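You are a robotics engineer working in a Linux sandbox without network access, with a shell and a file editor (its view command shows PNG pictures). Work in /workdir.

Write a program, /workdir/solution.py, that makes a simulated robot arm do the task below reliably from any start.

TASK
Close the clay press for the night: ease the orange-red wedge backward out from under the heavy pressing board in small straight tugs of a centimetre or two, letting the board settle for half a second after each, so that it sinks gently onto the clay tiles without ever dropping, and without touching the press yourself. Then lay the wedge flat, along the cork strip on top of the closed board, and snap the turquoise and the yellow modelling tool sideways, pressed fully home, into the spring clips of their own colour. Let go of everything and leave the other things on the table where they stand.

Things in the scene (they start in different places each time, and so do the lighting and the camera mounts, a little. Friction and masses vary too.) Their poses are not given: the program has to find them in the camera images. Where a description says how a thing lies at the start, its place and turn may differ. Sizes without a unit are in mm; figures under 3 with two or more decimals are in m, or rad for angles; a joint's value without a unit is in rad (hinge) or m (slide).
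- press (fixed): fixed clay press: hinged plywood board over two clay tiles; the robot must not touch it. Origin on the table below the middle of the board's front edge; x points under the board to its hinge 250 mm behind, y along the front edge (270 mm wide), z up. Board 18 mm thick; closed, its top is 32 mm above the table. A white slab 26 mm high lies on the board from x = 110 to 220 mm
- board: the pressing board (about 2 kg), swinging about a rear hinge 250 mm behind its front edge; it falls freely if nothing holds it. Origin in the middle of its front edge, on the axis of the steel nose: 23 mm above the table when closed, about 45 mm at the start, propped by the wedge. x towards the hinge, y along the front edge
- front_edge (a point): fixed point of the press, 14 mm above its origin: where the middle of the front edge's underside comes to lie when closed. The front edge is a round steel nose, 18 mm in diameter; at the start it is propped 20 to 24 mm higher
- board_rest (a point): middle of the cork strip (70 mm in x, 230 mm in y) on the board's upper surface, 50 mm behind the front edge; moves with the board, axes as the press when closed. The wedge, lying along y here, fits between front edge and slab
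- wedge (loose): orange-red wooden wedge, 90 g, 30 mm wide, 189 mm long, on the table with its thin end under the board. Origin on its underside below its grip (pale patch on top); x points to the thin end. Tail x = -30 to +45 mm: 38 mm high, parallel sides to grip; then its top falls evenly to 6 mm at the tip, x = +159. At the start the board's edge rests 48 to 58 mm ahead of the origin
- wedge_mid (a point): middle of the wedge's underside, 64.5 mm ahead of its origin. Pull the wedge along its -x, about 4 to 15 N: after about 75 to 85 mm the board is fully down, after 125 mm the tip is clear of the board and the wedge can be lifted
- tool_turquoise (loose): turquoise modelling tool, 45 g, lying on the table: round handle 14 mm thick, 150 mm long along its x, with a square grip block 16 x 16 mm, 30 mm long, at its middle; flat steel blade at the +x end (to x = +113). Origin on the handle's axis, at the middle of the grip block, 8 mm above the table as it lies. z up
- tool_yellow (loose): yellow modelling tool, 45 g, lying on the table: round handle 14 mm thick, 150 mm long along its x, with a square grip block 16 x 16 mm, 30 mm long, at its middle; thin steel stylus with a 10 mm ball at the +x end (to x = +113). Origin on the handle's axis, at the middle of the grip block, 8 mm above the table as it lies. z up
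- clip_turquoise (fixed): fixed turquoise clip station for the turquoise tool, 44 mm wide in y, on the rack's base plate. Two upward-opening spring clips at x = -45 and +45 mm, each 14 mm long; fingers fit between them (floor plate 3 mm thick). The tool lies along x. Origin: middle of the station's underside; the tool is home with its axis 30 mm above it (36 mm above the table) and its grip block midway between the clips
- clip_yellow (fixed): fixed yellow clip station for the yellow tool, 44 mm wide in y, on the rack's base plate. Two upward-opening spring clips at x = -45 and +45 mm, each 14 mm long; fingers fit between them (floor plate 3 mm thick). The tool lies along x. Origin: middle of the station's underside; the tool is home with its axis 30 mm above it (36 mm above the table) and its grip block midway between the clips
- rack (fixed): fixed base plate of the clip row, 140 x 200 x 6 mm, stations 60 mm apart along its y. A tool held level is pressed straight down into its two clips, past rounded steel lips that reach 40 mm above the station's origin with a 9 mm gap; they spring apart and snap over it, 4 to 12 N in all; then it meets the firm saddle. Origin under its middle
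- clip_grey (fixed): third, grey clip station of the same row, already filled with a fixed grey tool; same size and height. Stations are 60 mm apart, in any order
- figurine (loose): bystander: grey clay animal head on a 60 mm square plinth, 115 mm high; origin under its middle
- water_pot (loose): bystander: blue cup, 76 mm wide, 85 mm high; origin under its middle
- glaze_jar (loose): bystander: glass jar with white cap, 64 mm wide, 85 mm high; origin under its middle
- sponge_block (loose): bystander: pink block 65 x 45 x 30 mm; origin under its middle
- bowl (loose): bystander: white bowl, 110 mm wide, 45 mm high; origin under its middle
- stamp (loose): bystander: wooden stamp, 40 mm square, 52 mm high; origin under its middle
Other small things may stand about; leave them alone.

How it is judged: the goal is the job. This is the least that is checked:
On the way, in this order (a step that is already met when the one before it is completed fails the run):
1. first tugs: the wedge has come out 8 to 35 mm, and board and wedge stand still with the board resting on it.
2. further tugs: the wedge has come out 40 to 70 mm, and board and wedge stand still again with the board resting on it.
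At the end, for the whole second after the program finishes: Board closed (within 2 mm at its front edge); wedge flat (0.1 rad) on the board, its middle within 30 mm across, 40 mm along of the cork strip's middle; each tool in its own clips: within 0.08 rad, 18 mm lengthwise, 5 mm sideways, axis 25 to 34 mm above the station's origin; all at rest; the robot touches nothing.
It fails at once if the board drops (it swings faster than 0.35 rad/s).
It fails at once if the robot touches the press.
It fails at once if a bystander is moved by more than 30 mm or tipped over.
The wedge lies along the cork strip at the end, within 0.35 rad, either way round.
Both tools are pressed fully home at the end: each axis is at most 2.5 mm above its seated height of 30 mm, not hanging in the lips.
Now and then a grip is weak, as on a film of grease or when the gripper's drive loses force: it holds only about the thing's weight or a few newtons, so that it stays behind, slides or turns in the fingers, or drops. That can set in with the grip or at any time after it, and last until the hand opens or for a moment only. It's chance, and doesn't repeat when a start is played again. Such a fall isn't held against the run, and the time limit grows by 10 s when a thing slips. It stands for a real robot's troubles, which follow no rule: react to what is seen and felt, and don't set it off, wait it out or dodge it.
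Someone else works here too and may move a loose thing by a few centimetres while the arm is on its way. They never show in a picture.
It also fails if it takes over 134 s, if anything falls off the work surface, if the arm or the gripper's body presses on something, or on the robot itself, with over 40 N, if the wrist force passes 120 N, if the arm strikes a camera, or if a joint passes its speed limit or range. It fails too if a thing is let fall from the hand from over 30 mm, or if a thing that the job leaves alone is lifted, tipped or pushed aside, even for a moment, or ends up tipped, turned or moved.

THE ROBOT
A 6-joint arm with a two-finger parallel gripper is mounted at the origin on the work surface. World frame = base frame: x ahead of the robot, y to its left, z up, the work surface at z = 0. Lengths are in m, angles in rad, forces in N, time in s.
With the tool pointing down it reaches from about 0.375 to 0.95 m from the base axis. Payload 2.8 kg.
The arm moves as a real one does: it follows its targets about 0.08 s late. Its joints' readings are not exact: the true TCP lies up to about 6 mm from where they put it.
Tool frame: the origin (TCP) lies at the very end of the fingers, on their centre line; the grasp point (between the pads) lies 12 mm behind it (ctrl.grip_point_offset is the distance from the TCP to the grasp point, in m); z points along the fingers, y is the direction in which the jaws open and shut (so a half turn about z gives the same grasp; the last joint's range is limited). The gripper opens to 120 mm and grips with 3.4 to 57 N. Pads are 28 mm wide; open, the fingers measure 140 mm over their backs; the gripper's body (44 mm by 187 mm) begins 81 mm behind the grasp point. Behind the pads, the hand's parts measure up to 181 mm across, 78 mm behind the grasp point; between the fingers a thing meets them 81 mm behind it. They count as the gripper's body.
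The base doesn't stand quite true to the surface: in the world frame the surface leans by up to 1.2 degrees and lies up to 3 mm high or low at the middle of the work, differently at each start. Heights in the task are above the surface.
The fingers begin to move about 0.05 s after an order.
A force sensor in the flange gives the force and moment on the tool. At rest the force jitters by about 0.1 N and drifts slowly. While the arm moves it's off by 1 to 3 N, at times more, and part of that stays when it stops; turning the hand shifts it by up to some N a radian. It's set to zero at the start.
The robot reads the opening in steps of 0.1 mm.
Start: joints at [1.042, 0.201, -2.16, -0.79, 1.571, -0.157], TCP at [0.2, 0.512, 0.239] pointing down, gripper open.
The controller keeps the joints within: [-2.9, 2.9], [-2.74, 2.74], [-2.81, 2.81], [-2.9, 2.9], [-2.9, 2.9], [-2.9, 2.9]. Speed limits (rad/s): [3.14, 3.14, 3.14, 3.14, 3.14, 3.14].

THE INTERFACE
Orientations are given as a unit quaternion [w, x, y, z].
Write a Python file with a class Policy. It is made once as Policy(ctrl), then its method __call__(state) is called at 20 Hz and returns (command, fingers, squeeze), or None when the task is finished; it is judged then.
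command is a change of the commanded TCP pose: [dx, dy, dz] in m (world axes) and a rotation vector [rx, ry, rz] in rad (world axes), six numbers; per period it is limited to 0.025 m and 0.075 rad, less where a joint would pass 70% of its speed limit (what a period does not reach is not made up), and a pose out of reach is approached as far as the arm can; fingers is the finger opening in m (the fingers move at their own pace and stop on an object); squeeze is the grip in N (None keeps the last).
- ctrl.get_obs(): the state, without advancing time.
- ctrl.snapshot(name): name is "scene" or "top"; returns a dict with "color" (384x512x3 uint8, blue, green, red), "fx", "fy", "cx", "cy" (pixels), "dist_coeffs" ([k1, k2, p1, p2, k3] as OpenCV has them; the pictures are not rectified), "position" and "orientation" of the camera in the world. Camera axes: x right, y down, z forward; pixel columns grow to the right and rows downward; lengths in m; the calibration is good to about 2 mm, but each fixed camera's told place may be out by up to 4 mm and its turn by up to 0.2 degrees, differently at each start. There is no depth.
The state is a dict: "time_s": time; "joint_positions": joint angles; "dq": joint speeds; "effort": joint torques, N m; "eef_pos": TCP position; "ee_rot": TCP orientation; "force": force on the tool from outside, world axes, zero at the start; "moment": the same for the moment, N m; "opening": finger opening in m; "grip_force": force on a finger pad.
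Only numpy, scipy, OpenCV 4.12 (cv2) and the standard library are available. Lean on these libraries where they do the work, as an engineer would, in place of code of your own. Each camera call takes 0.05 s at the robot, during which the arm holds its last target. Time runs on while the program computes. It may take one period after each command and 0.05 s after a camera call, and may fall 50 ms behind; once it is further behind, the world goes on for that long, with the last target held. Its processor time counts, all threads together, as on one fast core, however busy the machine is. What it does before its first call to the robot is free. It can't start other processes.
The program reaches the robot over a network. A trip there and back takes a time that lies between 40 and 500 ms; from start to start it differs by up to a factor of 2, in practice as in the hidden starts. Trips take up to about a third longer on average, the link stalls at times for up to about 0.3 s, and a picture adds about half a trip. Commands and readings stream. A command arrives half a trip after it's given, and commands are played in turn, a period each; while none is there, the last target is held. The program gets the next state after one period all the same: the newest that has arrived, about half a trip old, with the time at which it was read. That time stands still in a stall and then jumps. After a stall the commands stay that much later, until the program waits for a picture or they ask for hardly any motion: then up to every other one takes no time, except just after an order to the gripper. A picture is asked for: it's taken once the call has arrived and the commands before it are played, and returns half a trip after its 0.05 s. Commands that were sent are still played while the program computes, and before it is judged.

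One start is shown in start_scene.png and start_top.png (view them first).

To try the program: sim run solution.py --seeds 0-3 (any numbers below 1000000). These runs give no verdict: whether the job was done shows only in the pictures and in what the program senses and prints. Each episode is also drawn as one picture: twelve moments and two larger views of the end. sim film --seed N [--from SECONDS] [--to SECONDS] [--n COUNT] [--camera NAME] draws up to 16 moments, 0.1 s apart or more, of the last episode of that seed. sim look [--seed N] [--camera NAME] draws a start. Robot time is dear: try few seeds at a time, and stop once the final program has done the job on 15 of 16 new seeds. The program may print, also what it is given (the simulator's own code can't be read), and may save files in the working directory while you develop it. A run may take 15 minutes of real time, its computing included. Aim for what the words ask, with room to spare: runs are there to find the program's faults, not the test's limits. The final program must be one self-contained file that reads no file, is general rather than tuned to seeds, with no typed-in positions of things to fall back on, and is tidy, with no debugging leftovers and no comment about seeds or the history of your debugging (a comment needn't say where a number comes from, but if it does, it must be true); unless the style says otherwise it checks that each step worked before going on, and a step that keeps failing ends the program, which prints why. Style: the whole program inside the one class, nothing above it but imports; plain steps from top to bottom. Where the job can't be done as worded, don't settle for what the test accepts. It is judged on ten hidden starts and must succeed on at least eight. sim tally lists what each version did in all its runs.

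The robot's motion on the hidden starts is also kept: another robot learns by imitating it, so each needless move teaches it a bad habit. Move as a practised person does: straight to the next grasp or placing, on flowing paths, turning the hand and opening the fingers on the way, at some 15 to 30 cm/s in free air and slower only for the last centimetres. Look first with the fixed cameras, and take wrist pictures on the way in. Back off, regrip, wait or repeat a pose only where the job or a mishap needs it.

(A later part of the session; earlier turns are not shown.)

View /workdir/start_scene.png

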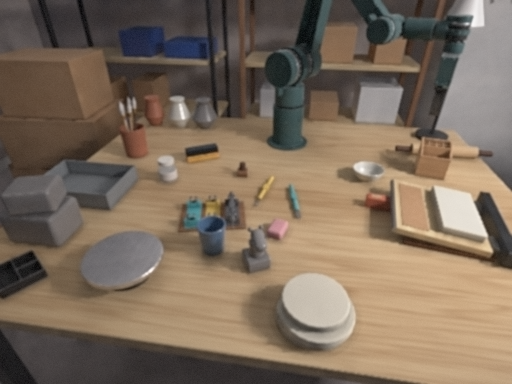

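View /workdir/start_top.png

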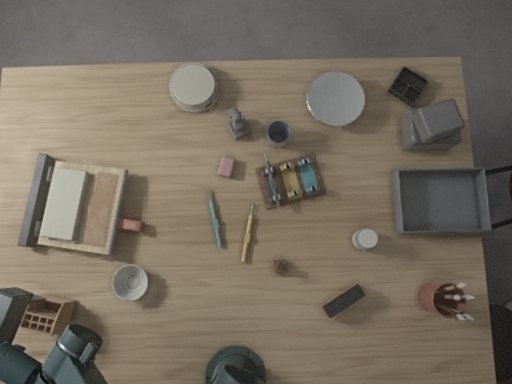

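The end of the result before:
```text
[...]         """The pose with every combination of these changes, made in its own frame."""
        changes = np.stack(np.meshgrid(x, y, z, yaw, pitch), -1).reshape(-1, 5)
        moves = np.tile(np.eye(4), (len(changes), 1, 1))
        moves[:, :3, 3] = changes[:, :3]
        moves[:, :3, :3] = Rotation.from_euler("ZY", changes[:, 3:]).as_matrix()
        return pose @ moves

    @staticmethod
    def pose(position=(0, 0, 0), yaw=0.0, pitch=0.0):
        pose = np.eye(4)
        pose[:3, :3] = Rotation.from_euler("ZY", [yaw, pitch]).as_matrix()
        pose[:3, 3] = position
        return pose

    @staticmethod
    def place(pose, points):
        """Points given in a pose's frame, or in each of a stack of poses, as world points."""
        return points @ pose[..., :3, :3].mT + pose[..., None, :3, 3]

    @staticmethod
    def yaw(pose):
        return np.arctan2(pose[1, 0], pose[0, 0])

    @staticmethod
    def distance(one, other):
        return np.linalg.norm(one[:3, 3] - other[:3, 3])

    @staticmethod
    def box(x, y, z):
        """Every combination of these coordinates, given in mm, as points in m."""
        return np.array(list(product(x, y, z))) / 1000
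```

```bash
cd /workdir && sim film --seed 112 --n 2 --camera top; sim film --seed 112 --n 1 --from 0 --to 0.1 --camera top; sim look --seed 112 --camera top; ls -t pics | head -4 | while read f; do python3 -c "
import cv2;print('$f',cv2.imread('pics/$f').shape)"; done
```

View /workdir/pics/film_64_112.png

```text
picture: /workdir/pics/part_1_112.png
picture: /workdir/pics/part_2_112.png
picture: /workdir/pics/look_2.png
look_2.png (384, 512, 3)
part_2_112.png (450, 1200, 3)
part_1_112.png (450, 1200, 3)
b.png (1360, 1880, 3)
```

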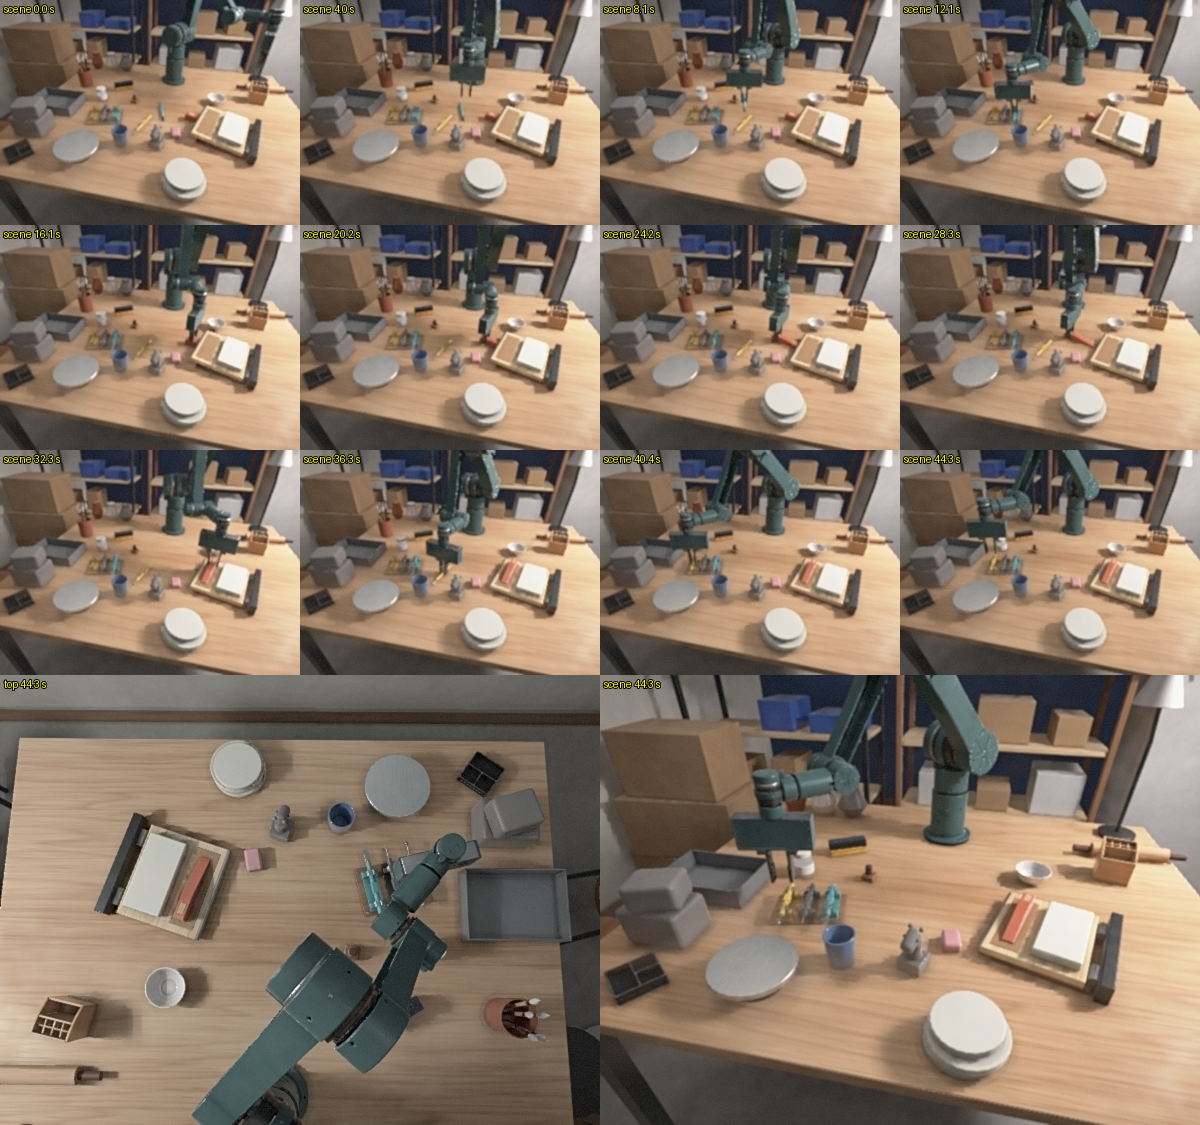

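```bash
cd /workdir && cat > diffs.py <<'E'
import cv2,sys,subprocess,numpy as np
for cam in ('top','scene'):
    o=[]
    for s in range(int(sys.argv[1]),int(sys.argv[2])+1):
        p=subprocess.run(f'sim film --seed {s} --n 2 --camera {cam}',shell=True,capture_output=True,text=True).stdout.split()[-1]
        im=cv2.imread(p).astype(np.float32); a,b=im[:,:600],im[:,600:]
        a,b=[cv2.GaussianBlur(x,None,.8) for x in (a,b)]
        d=np.clip(128+4*(b*np.median(a/(b+1e-3))-a),0,255)*.8+.2*a
        d=np.ascontiguousarray(d[50:400] if cam=='top' else d[100:450]).astype(np.uint8)
        cv2.putText(d,str(s),(5,25),0,.8,(0,255,255),2); o.append(d)
    cv2.imwrite(f'pics/d_{cam}.png',np.vstack([np.hstack(o[k:k+4]) for k in range(0,len(o),4)]))
E
python3 diffs.py 100 115
```

View /workdir/pics/d_top.png

View /workdir/pics/d_scene.png

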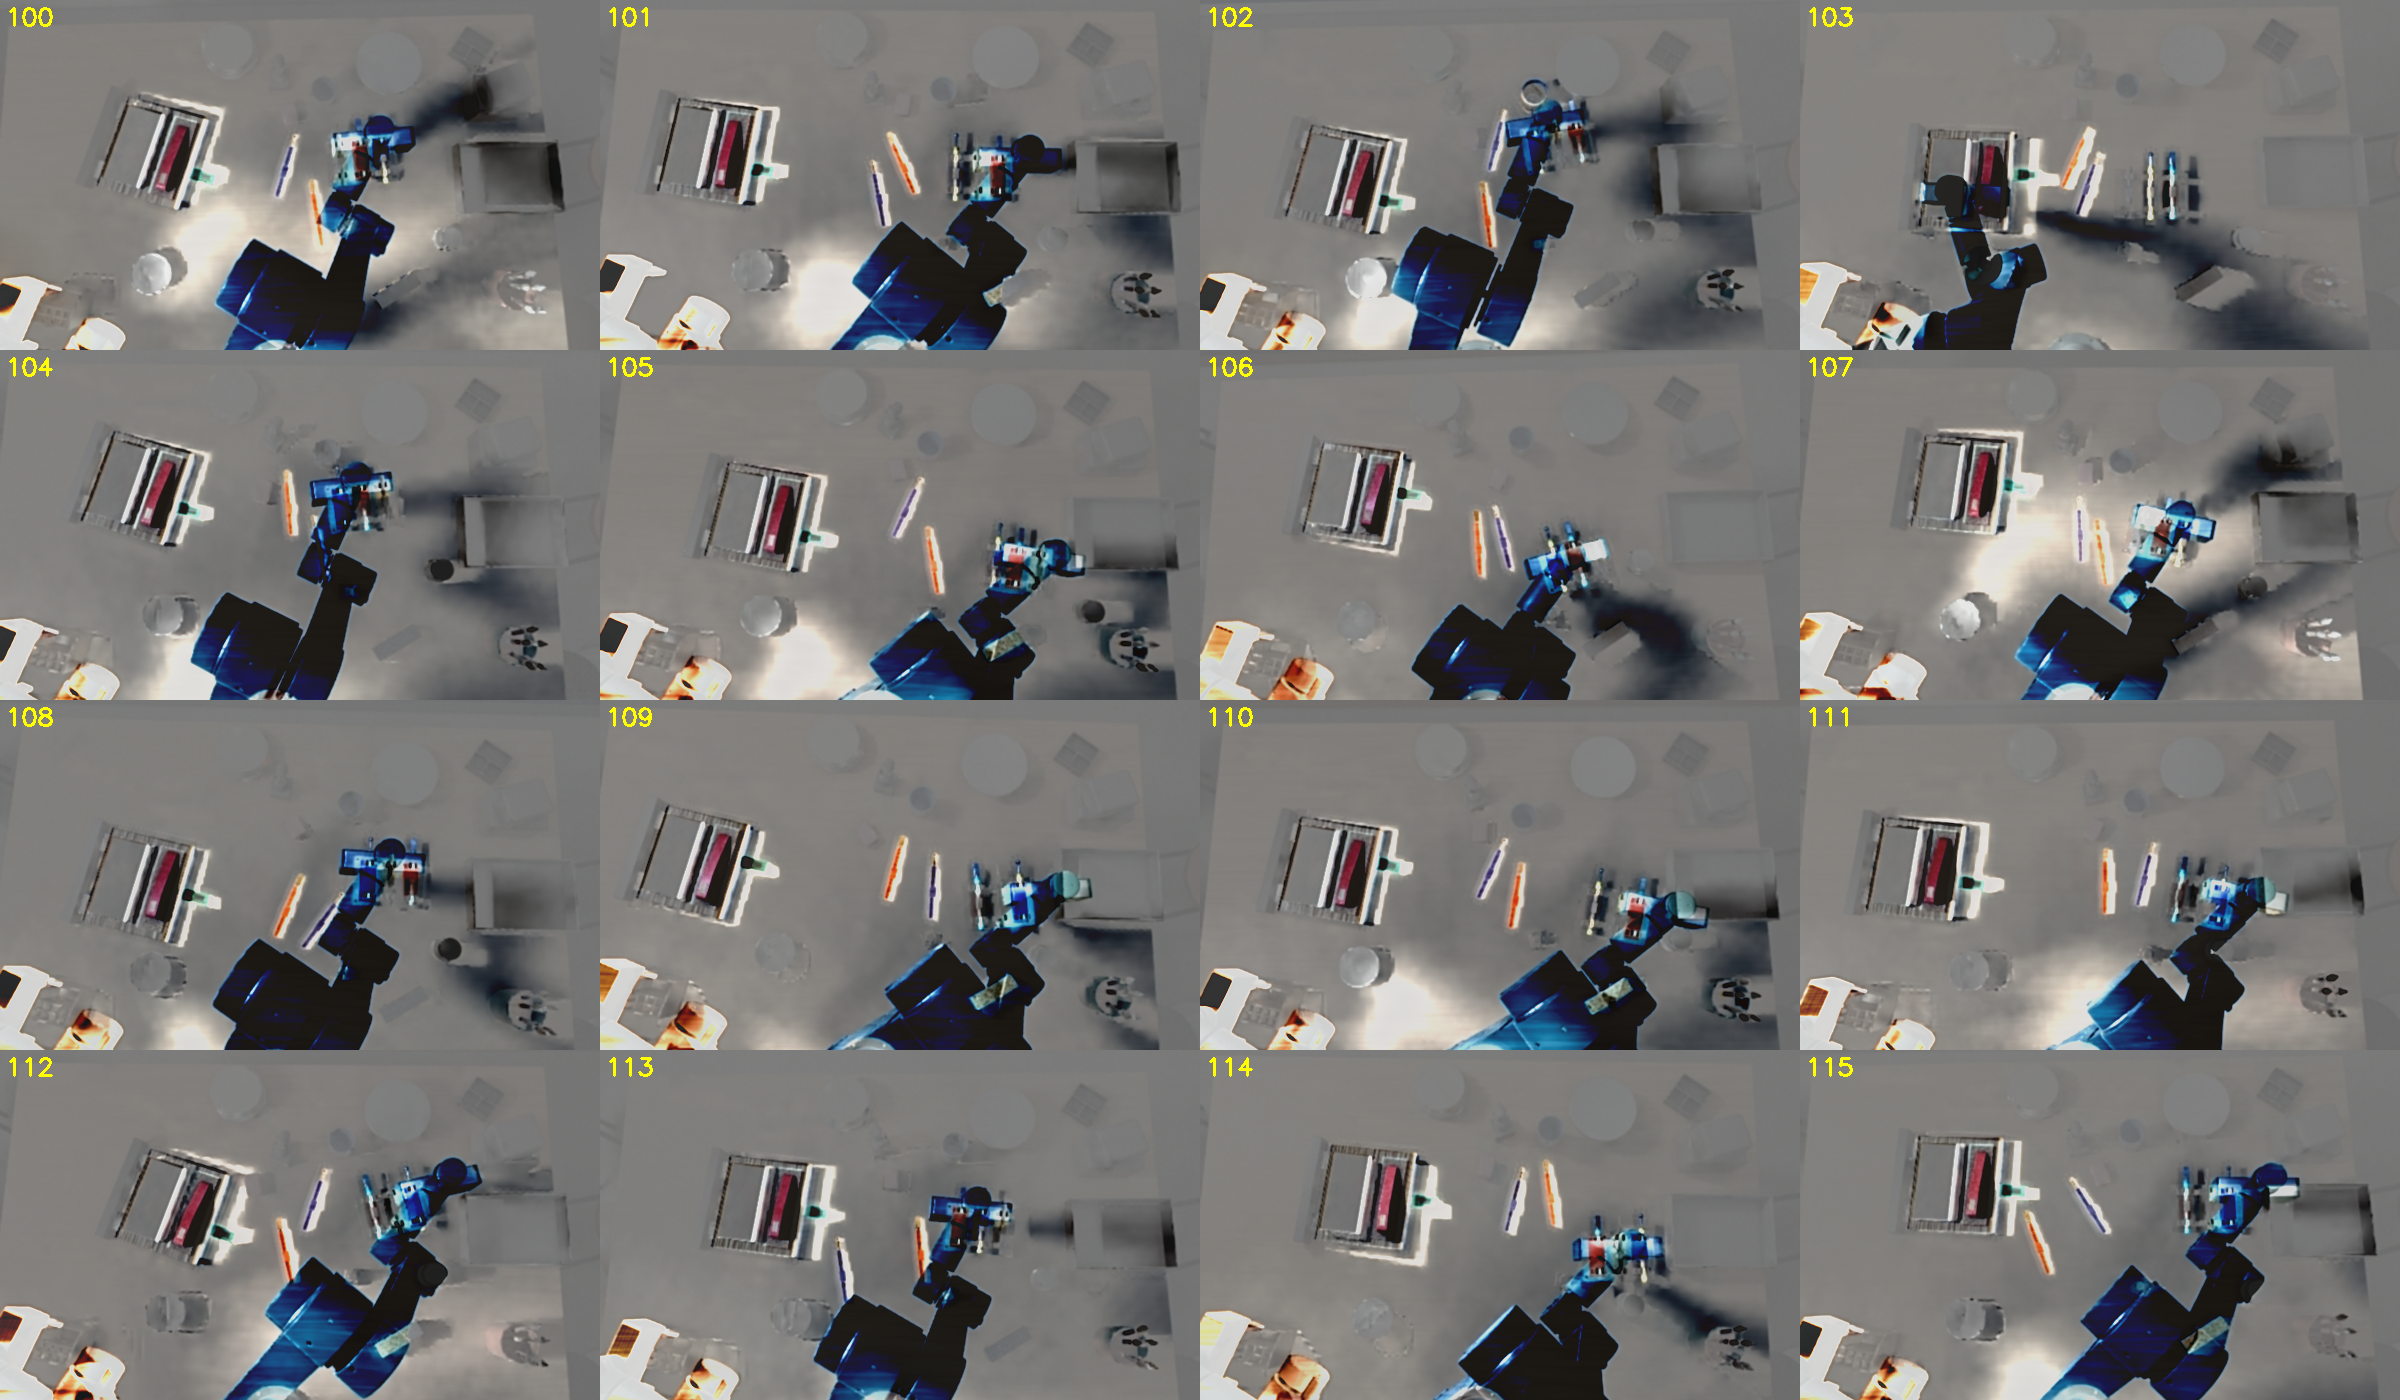

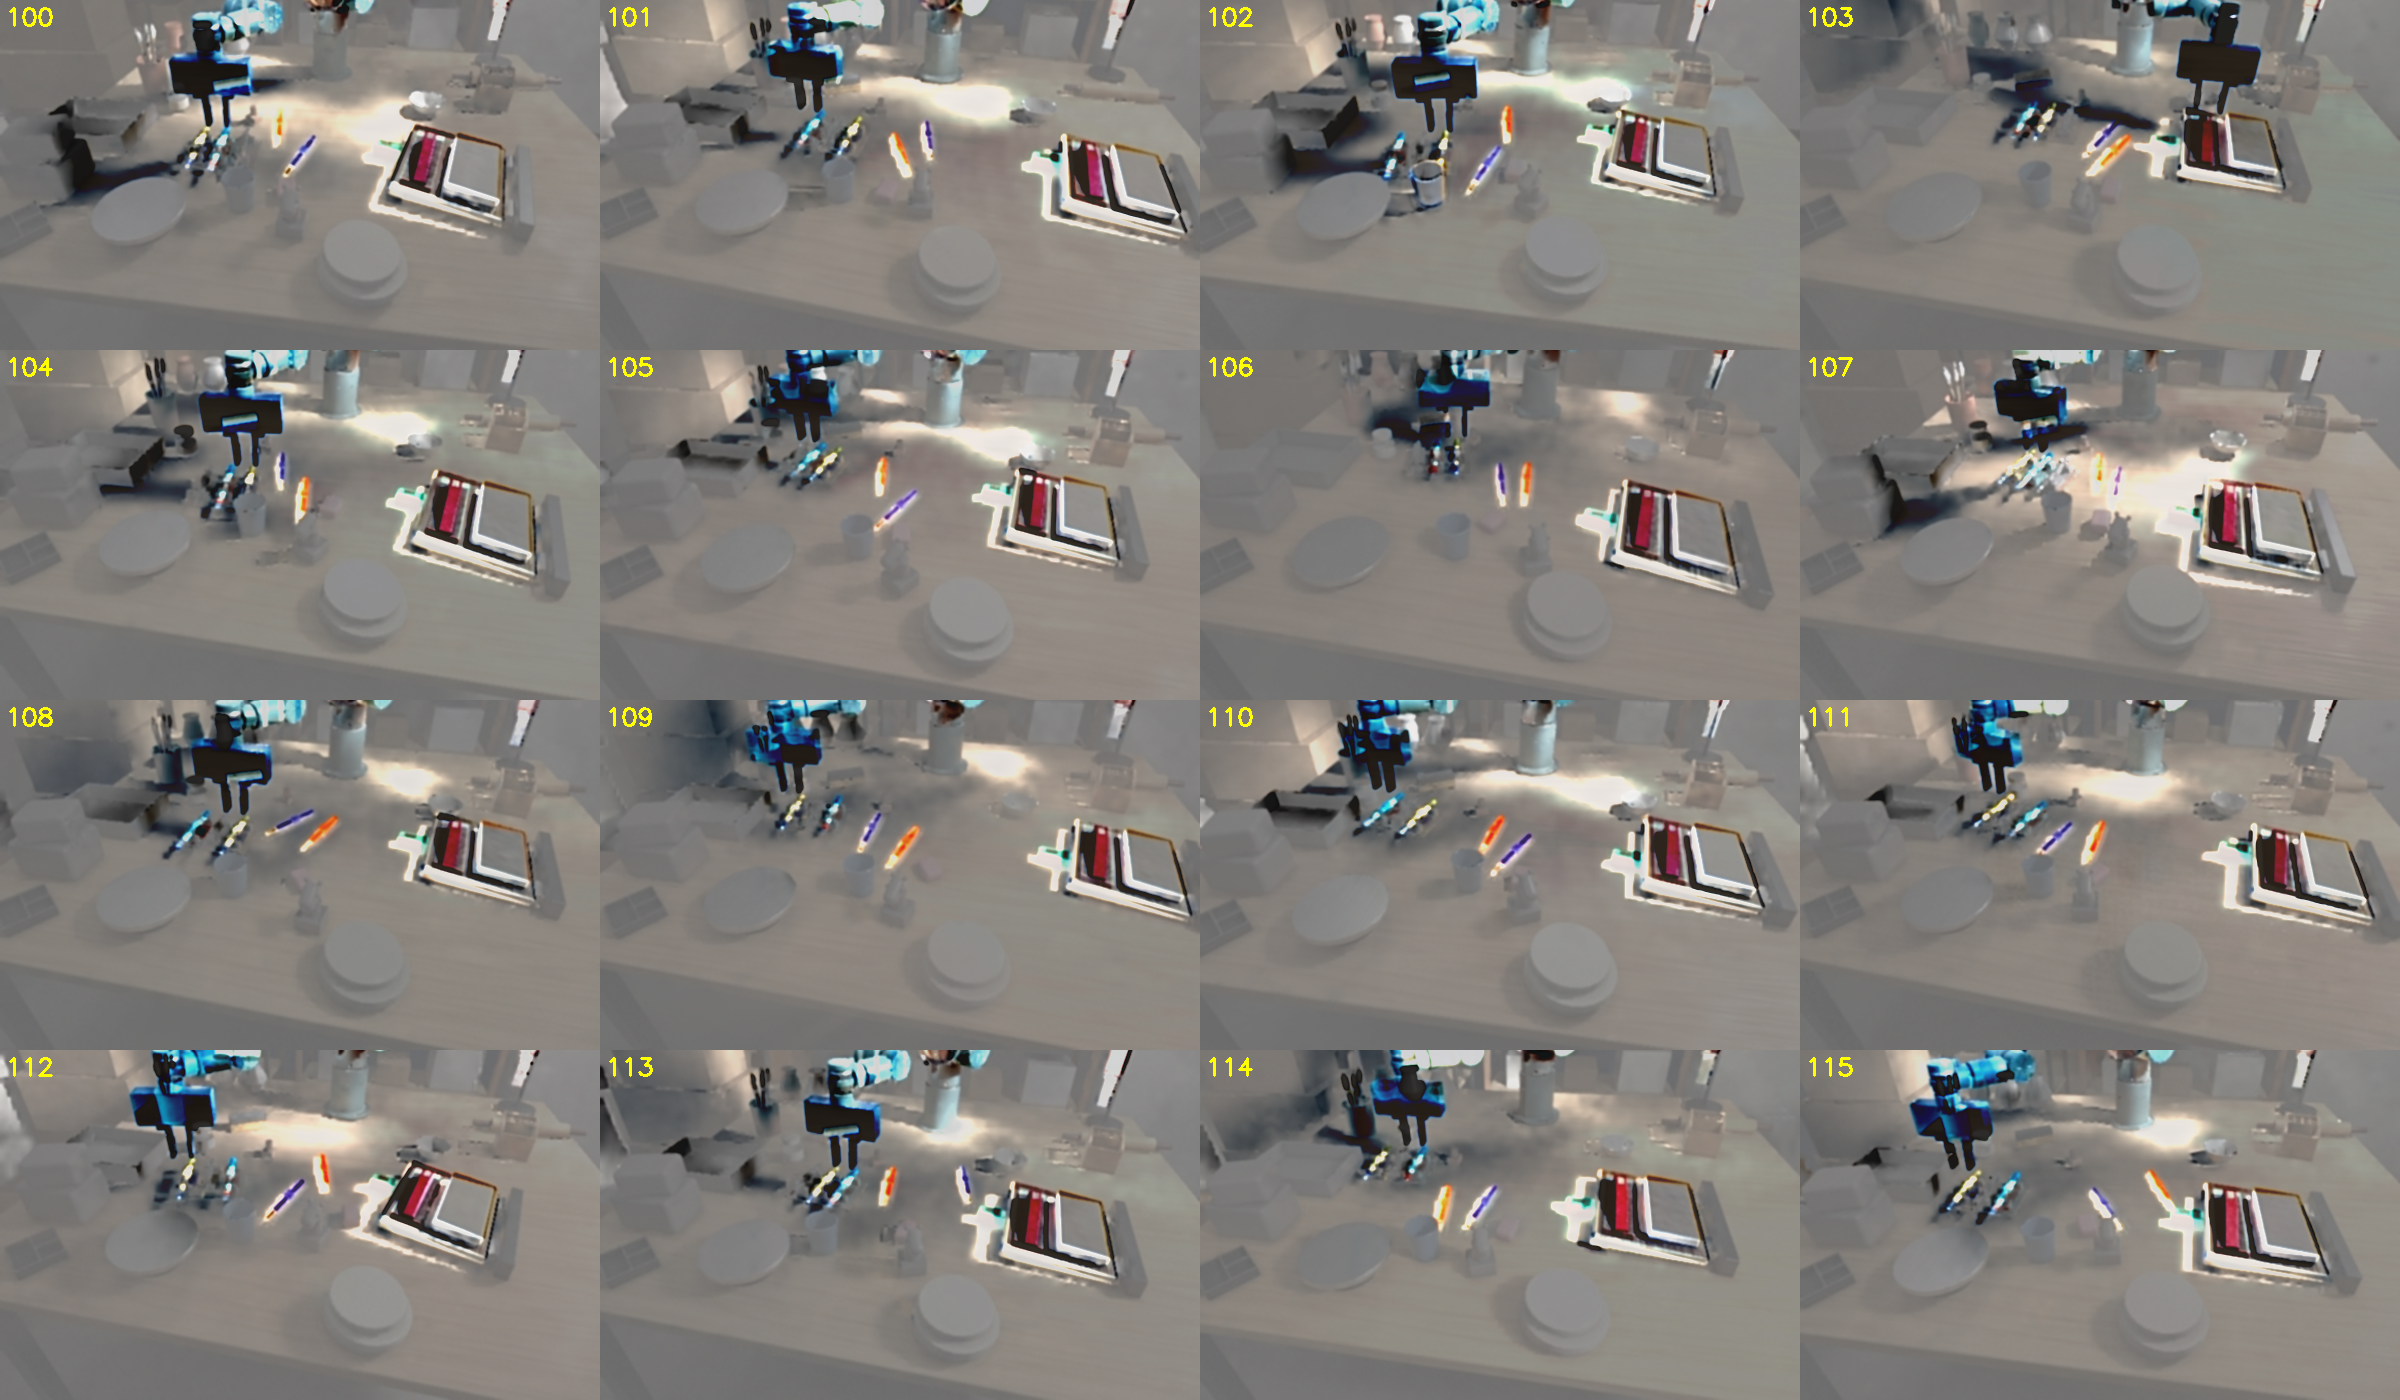

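```bash
cd /workdir && p=$(sim film --seed 102 --n 16 --camera scene | awk '{print $NF}'); cp $p pics/x.png; p=$(sim look --seed 102 --camera top | awk '{print $NF}'); python3 -c "
import cv2,numpy as np
a=cv2.imread('$p')[90:250,200:380]; e=cv2.imread('pics/film_56_102.png')[675:]
cv2.imwrite('pics/y.png',np.hstack([cv2.resize(x,(720,640),interpolation=cv2.INTER_CUBIC) for x in (a,e[105:293,234:445],e[160:320,750:930])]))"
```

View /workdir/pics/x.png

View /workdir/pics/y.png

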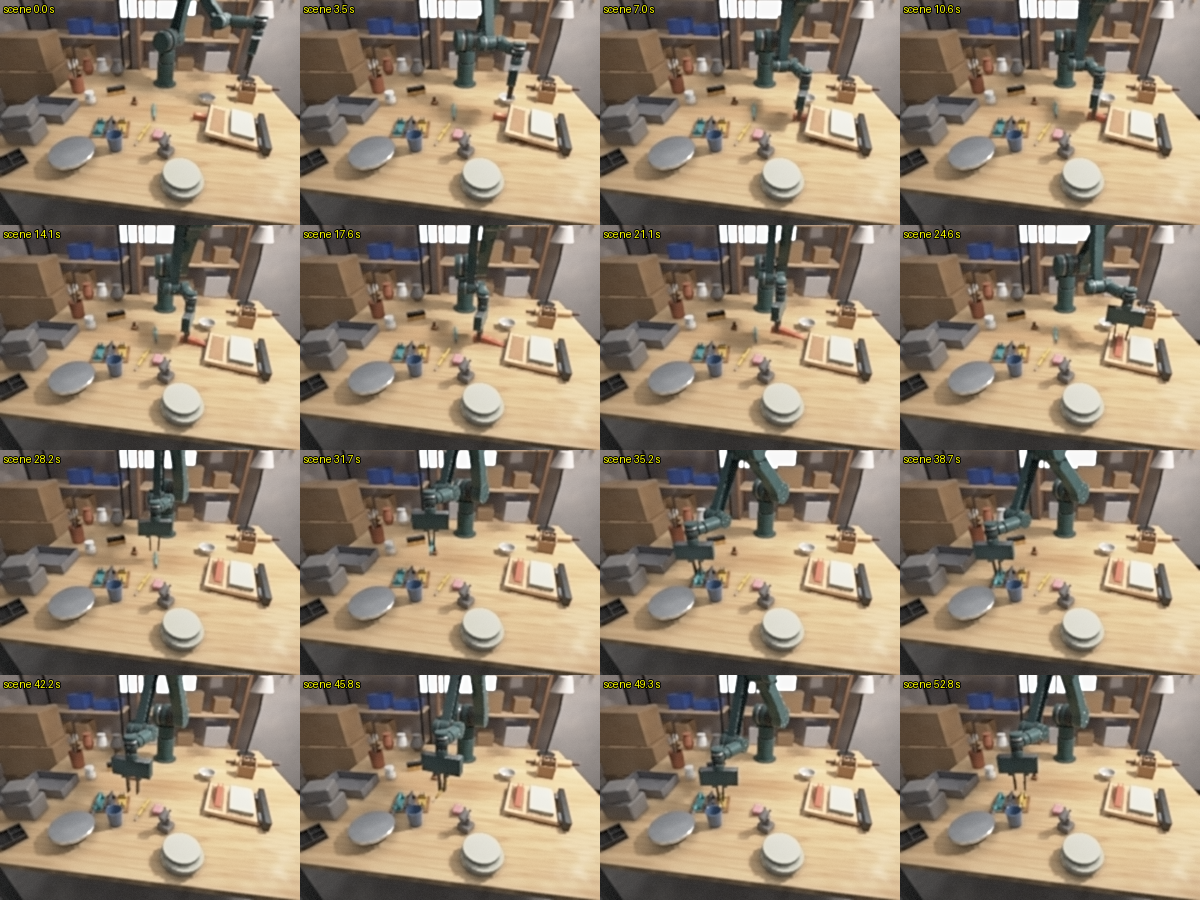

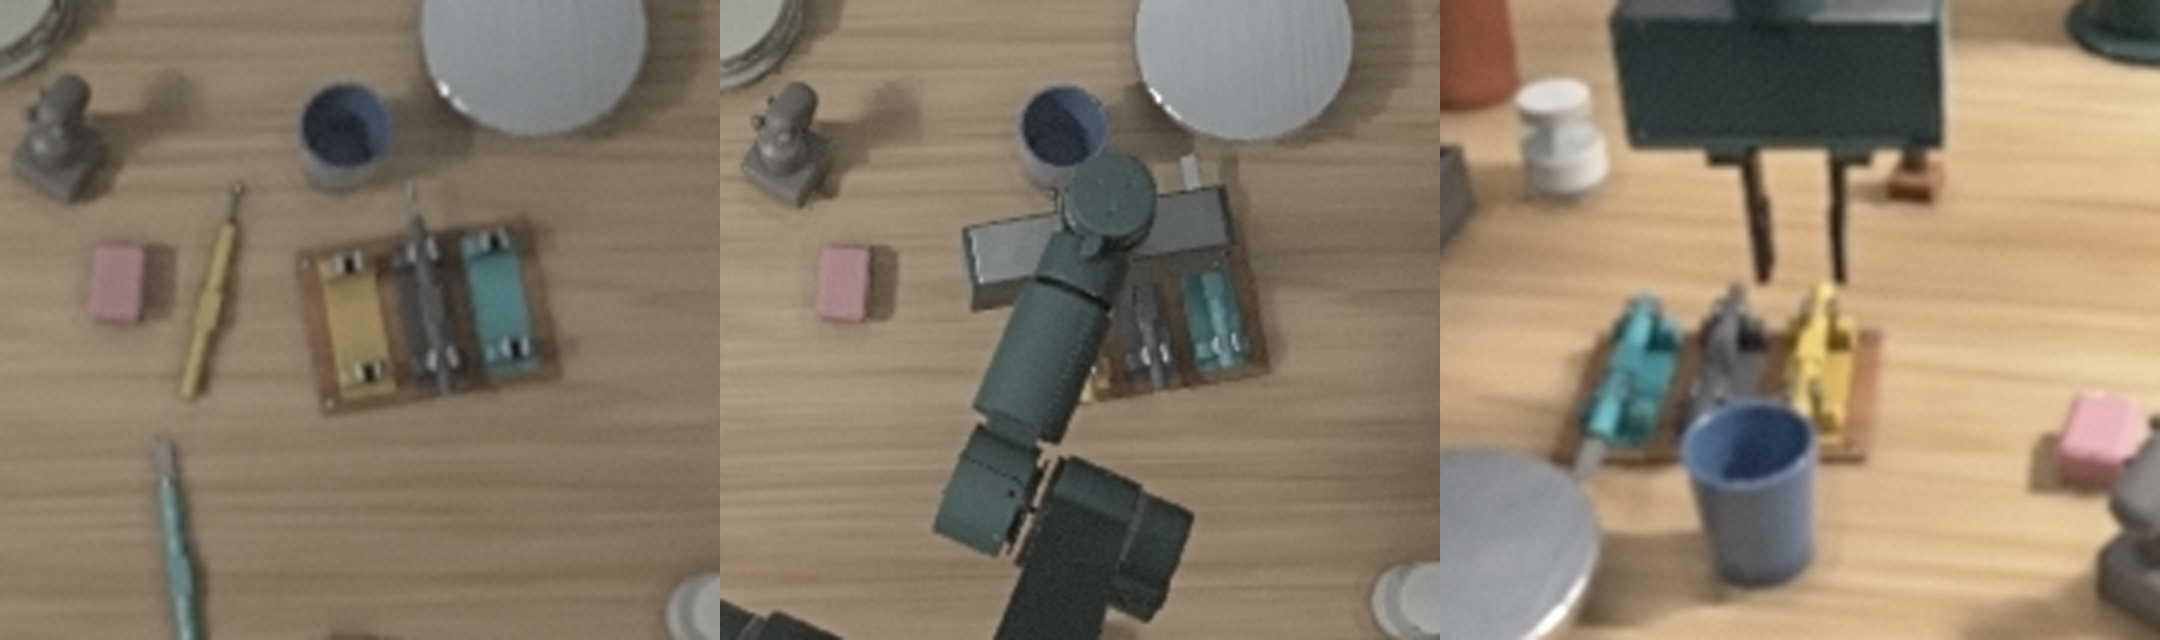

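```bash
cd /workdir && cat > strip.py <<'E'
import cv2,sys,subprocess,numpy as np
s,t0,dt,n,x0,x1,y0,y1=map(float,sys.argv[1:9]); o=[]
for k in range(int(n)//2):
    t=t0+2*k*dt
    p=subprocess.run(f'sim film --seed {int(s)} --n 2 --from {t:.2f} --to {t+dt:.2f} --camera scene',shell=True,capture_output=True,text=True).stdout.split()[-1]
    im=cv2.imread(p)
    for j in (0,1):
        a=cv2.resize(im[:,600*j:][int(y0):int(y1),int(x0):int(x1)],(400,400),interpolation=cv2.INTER_CUBIC); cv2.putText(a,f'{t+j*dt:.1f}',(5,25),0,.8,(0,255,255),2); o.append(a)
cv2.imwrite(sys.argv[9],np.vstack([np.hstack(o[k:k+4]) for k in range(0,len(o),4)]))
E
python3 strip.py 102 46.6 0.3 12 180 290 200 310 pics/x.png
```

View /workdir/pics/x.png

View /workdir/pics/film_56_101.png

View /workdir/pics/film_56_104.png

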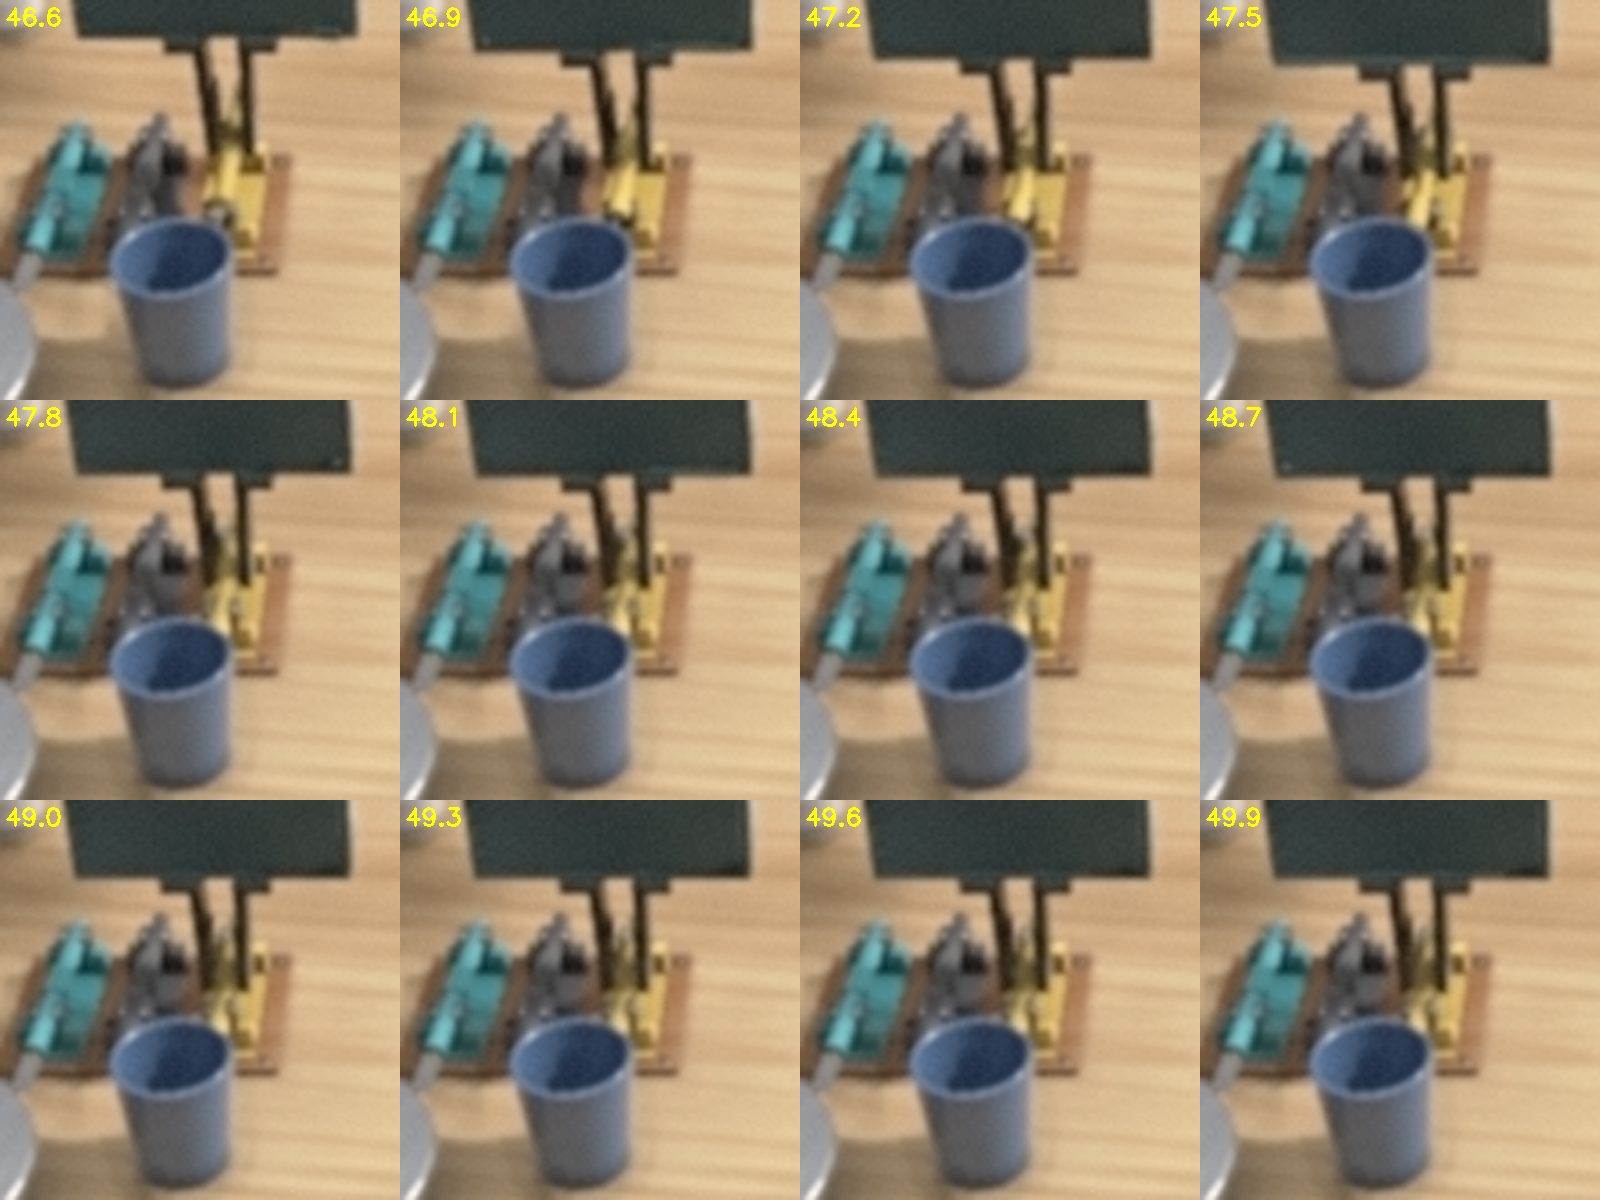

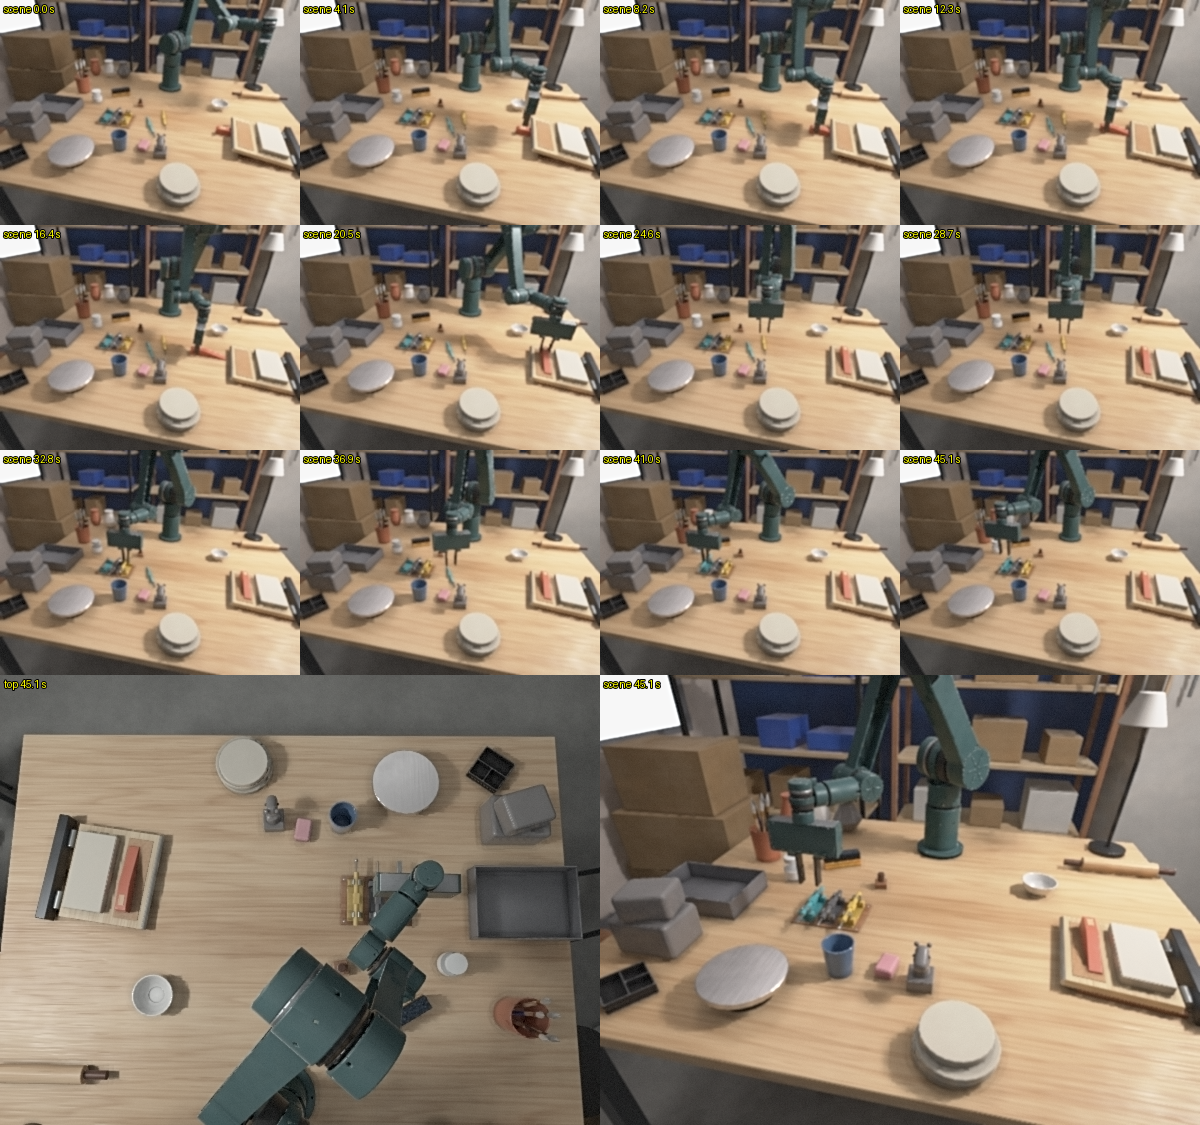

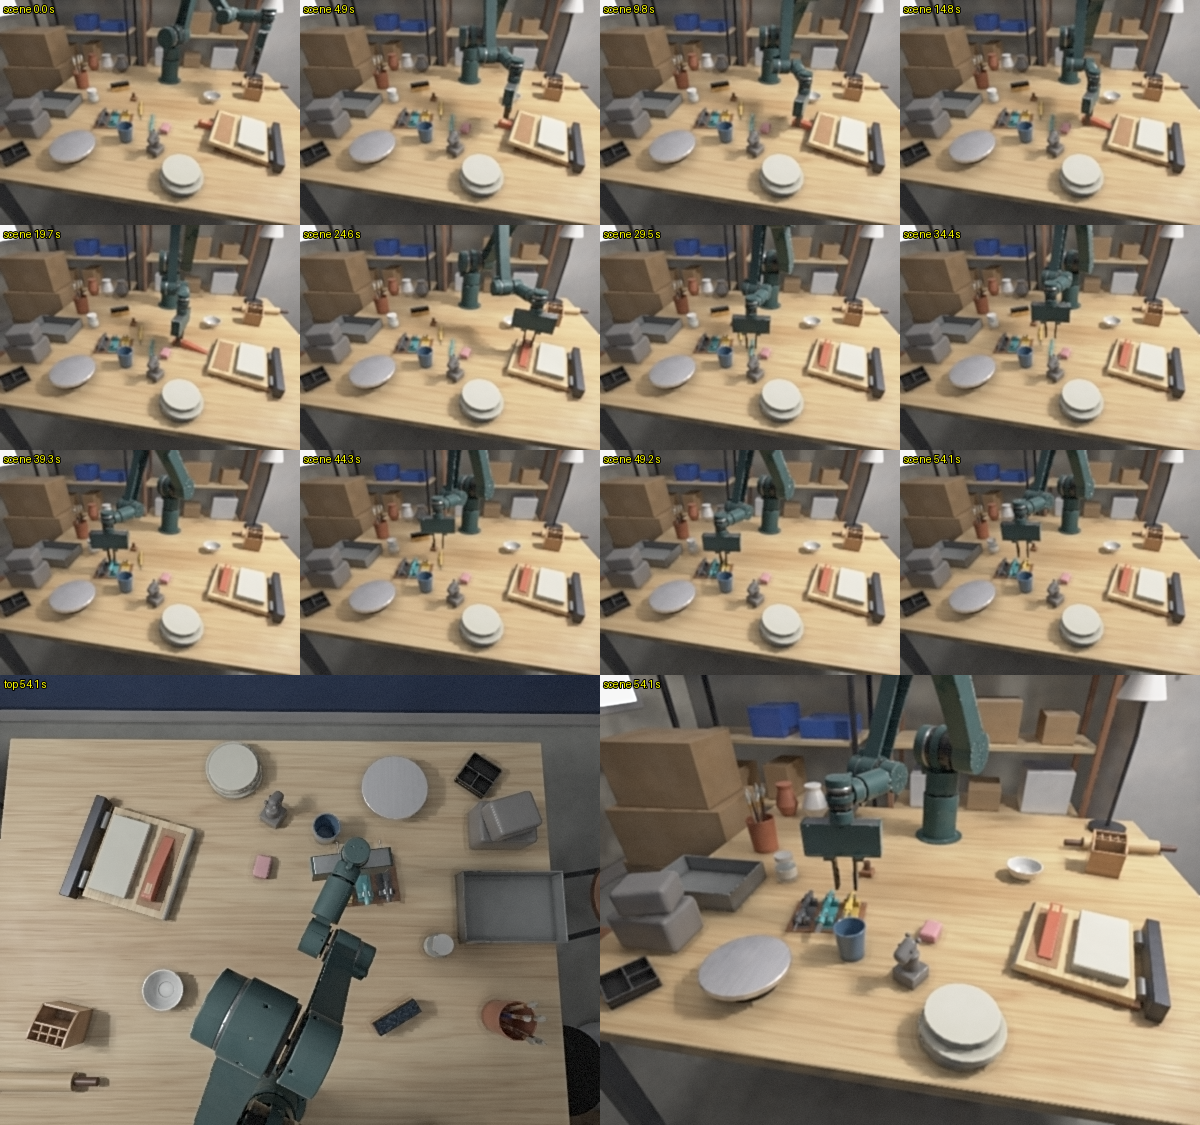

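```bash
cd /workdir && python3 strip.py 102 45.8 0.1 12 180 290 200 310 pics/x.png; python3 -c "
import cv2,numpy as np
im=cv2.imread('pics/x.png').astype(float)
for k in range(12):
    a=im[k//4*400:,k%4*400:][205:400,100:260]; m=(a[...,0]-a[...,2]>12); y,x=np.nonzero(m); print(round(45.8+.1*k,1),x.mean().round(1),y.mean().round(1))"; sim tally | tail -1
```

View /workdir/pics/x.png

```text
45.8 79.1 63.4
45.9 78.9 63.1
46.0 79.1 63.0
46.1 79.6 63.2
46.2 79.6 63.1
46.3 79.6 63.1
46.4 79.3 62.8
46.5 79.3 62.7
46.6 76.0 67.4
46.7 76.0 67.2
46.8 76.1 67.3
46.9 76.0 67.2
version 14, solution.py as it stands: 16 runs, on seeds 100-115; peak wrist force 68 N, highest fall 0 mm, largest shift of a thing to be left alone 5 mm
```

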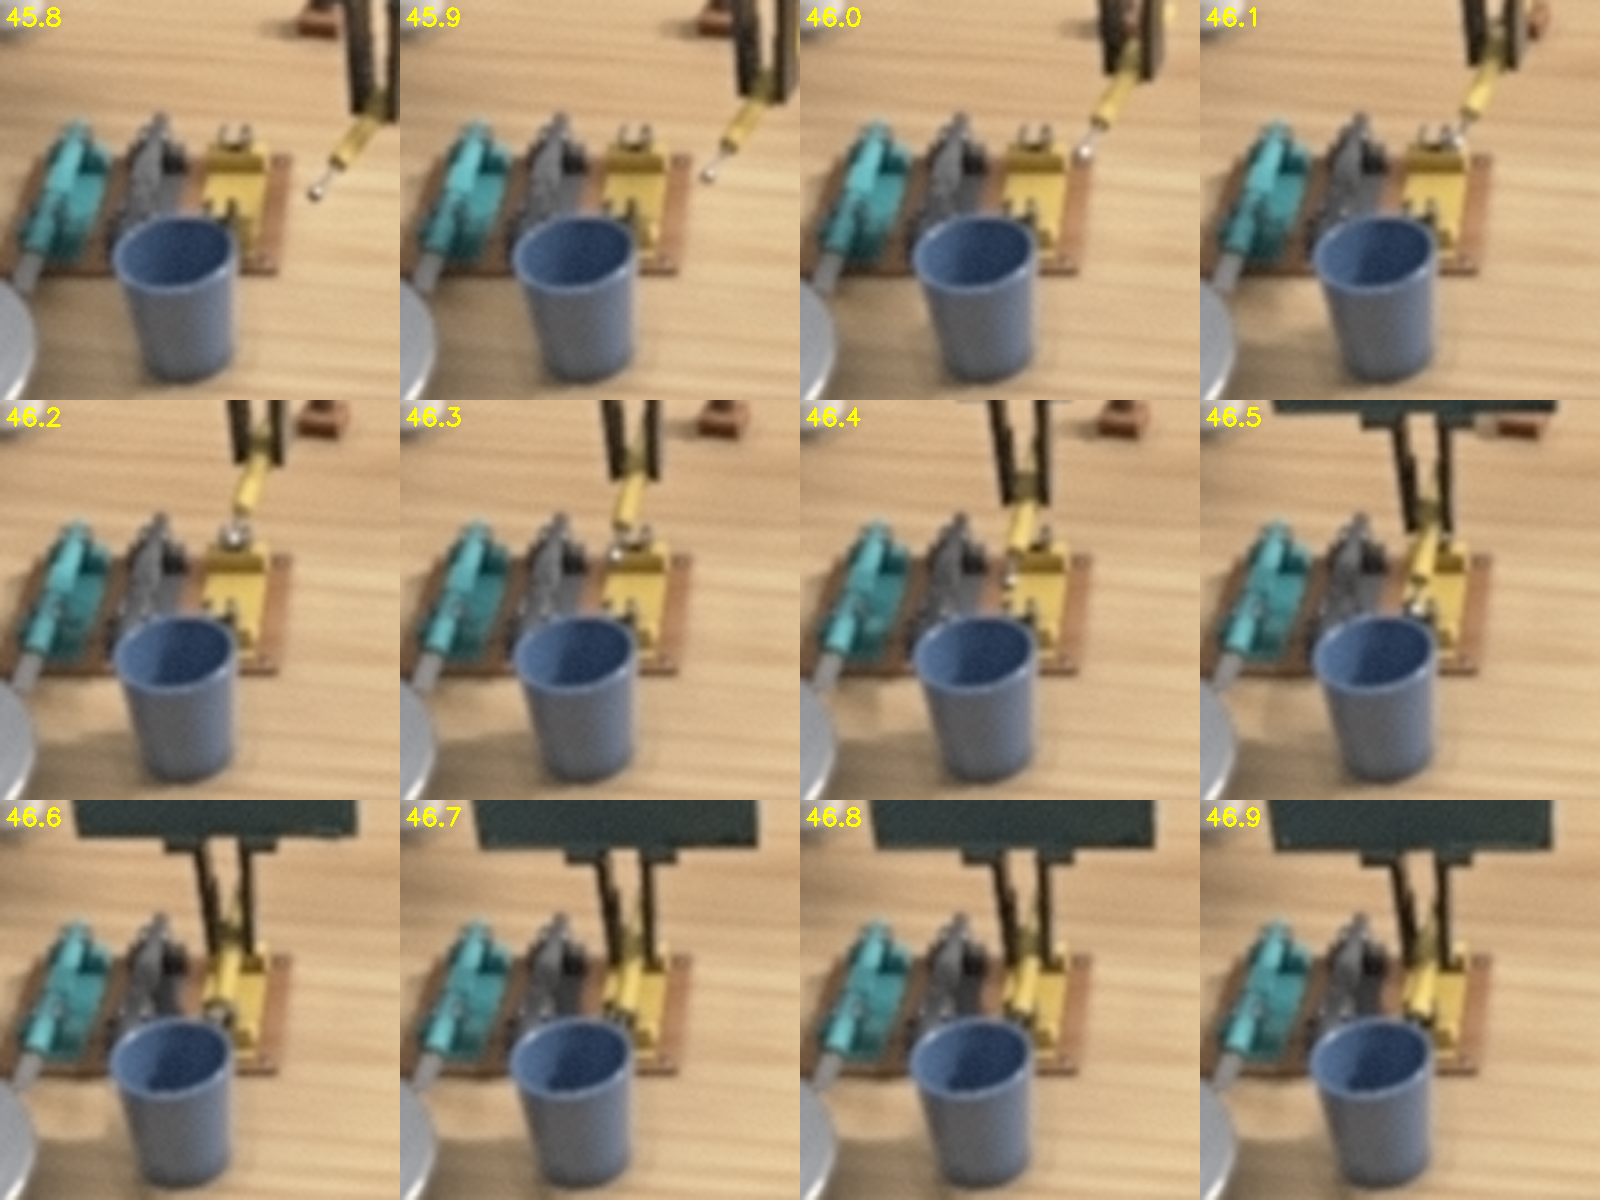

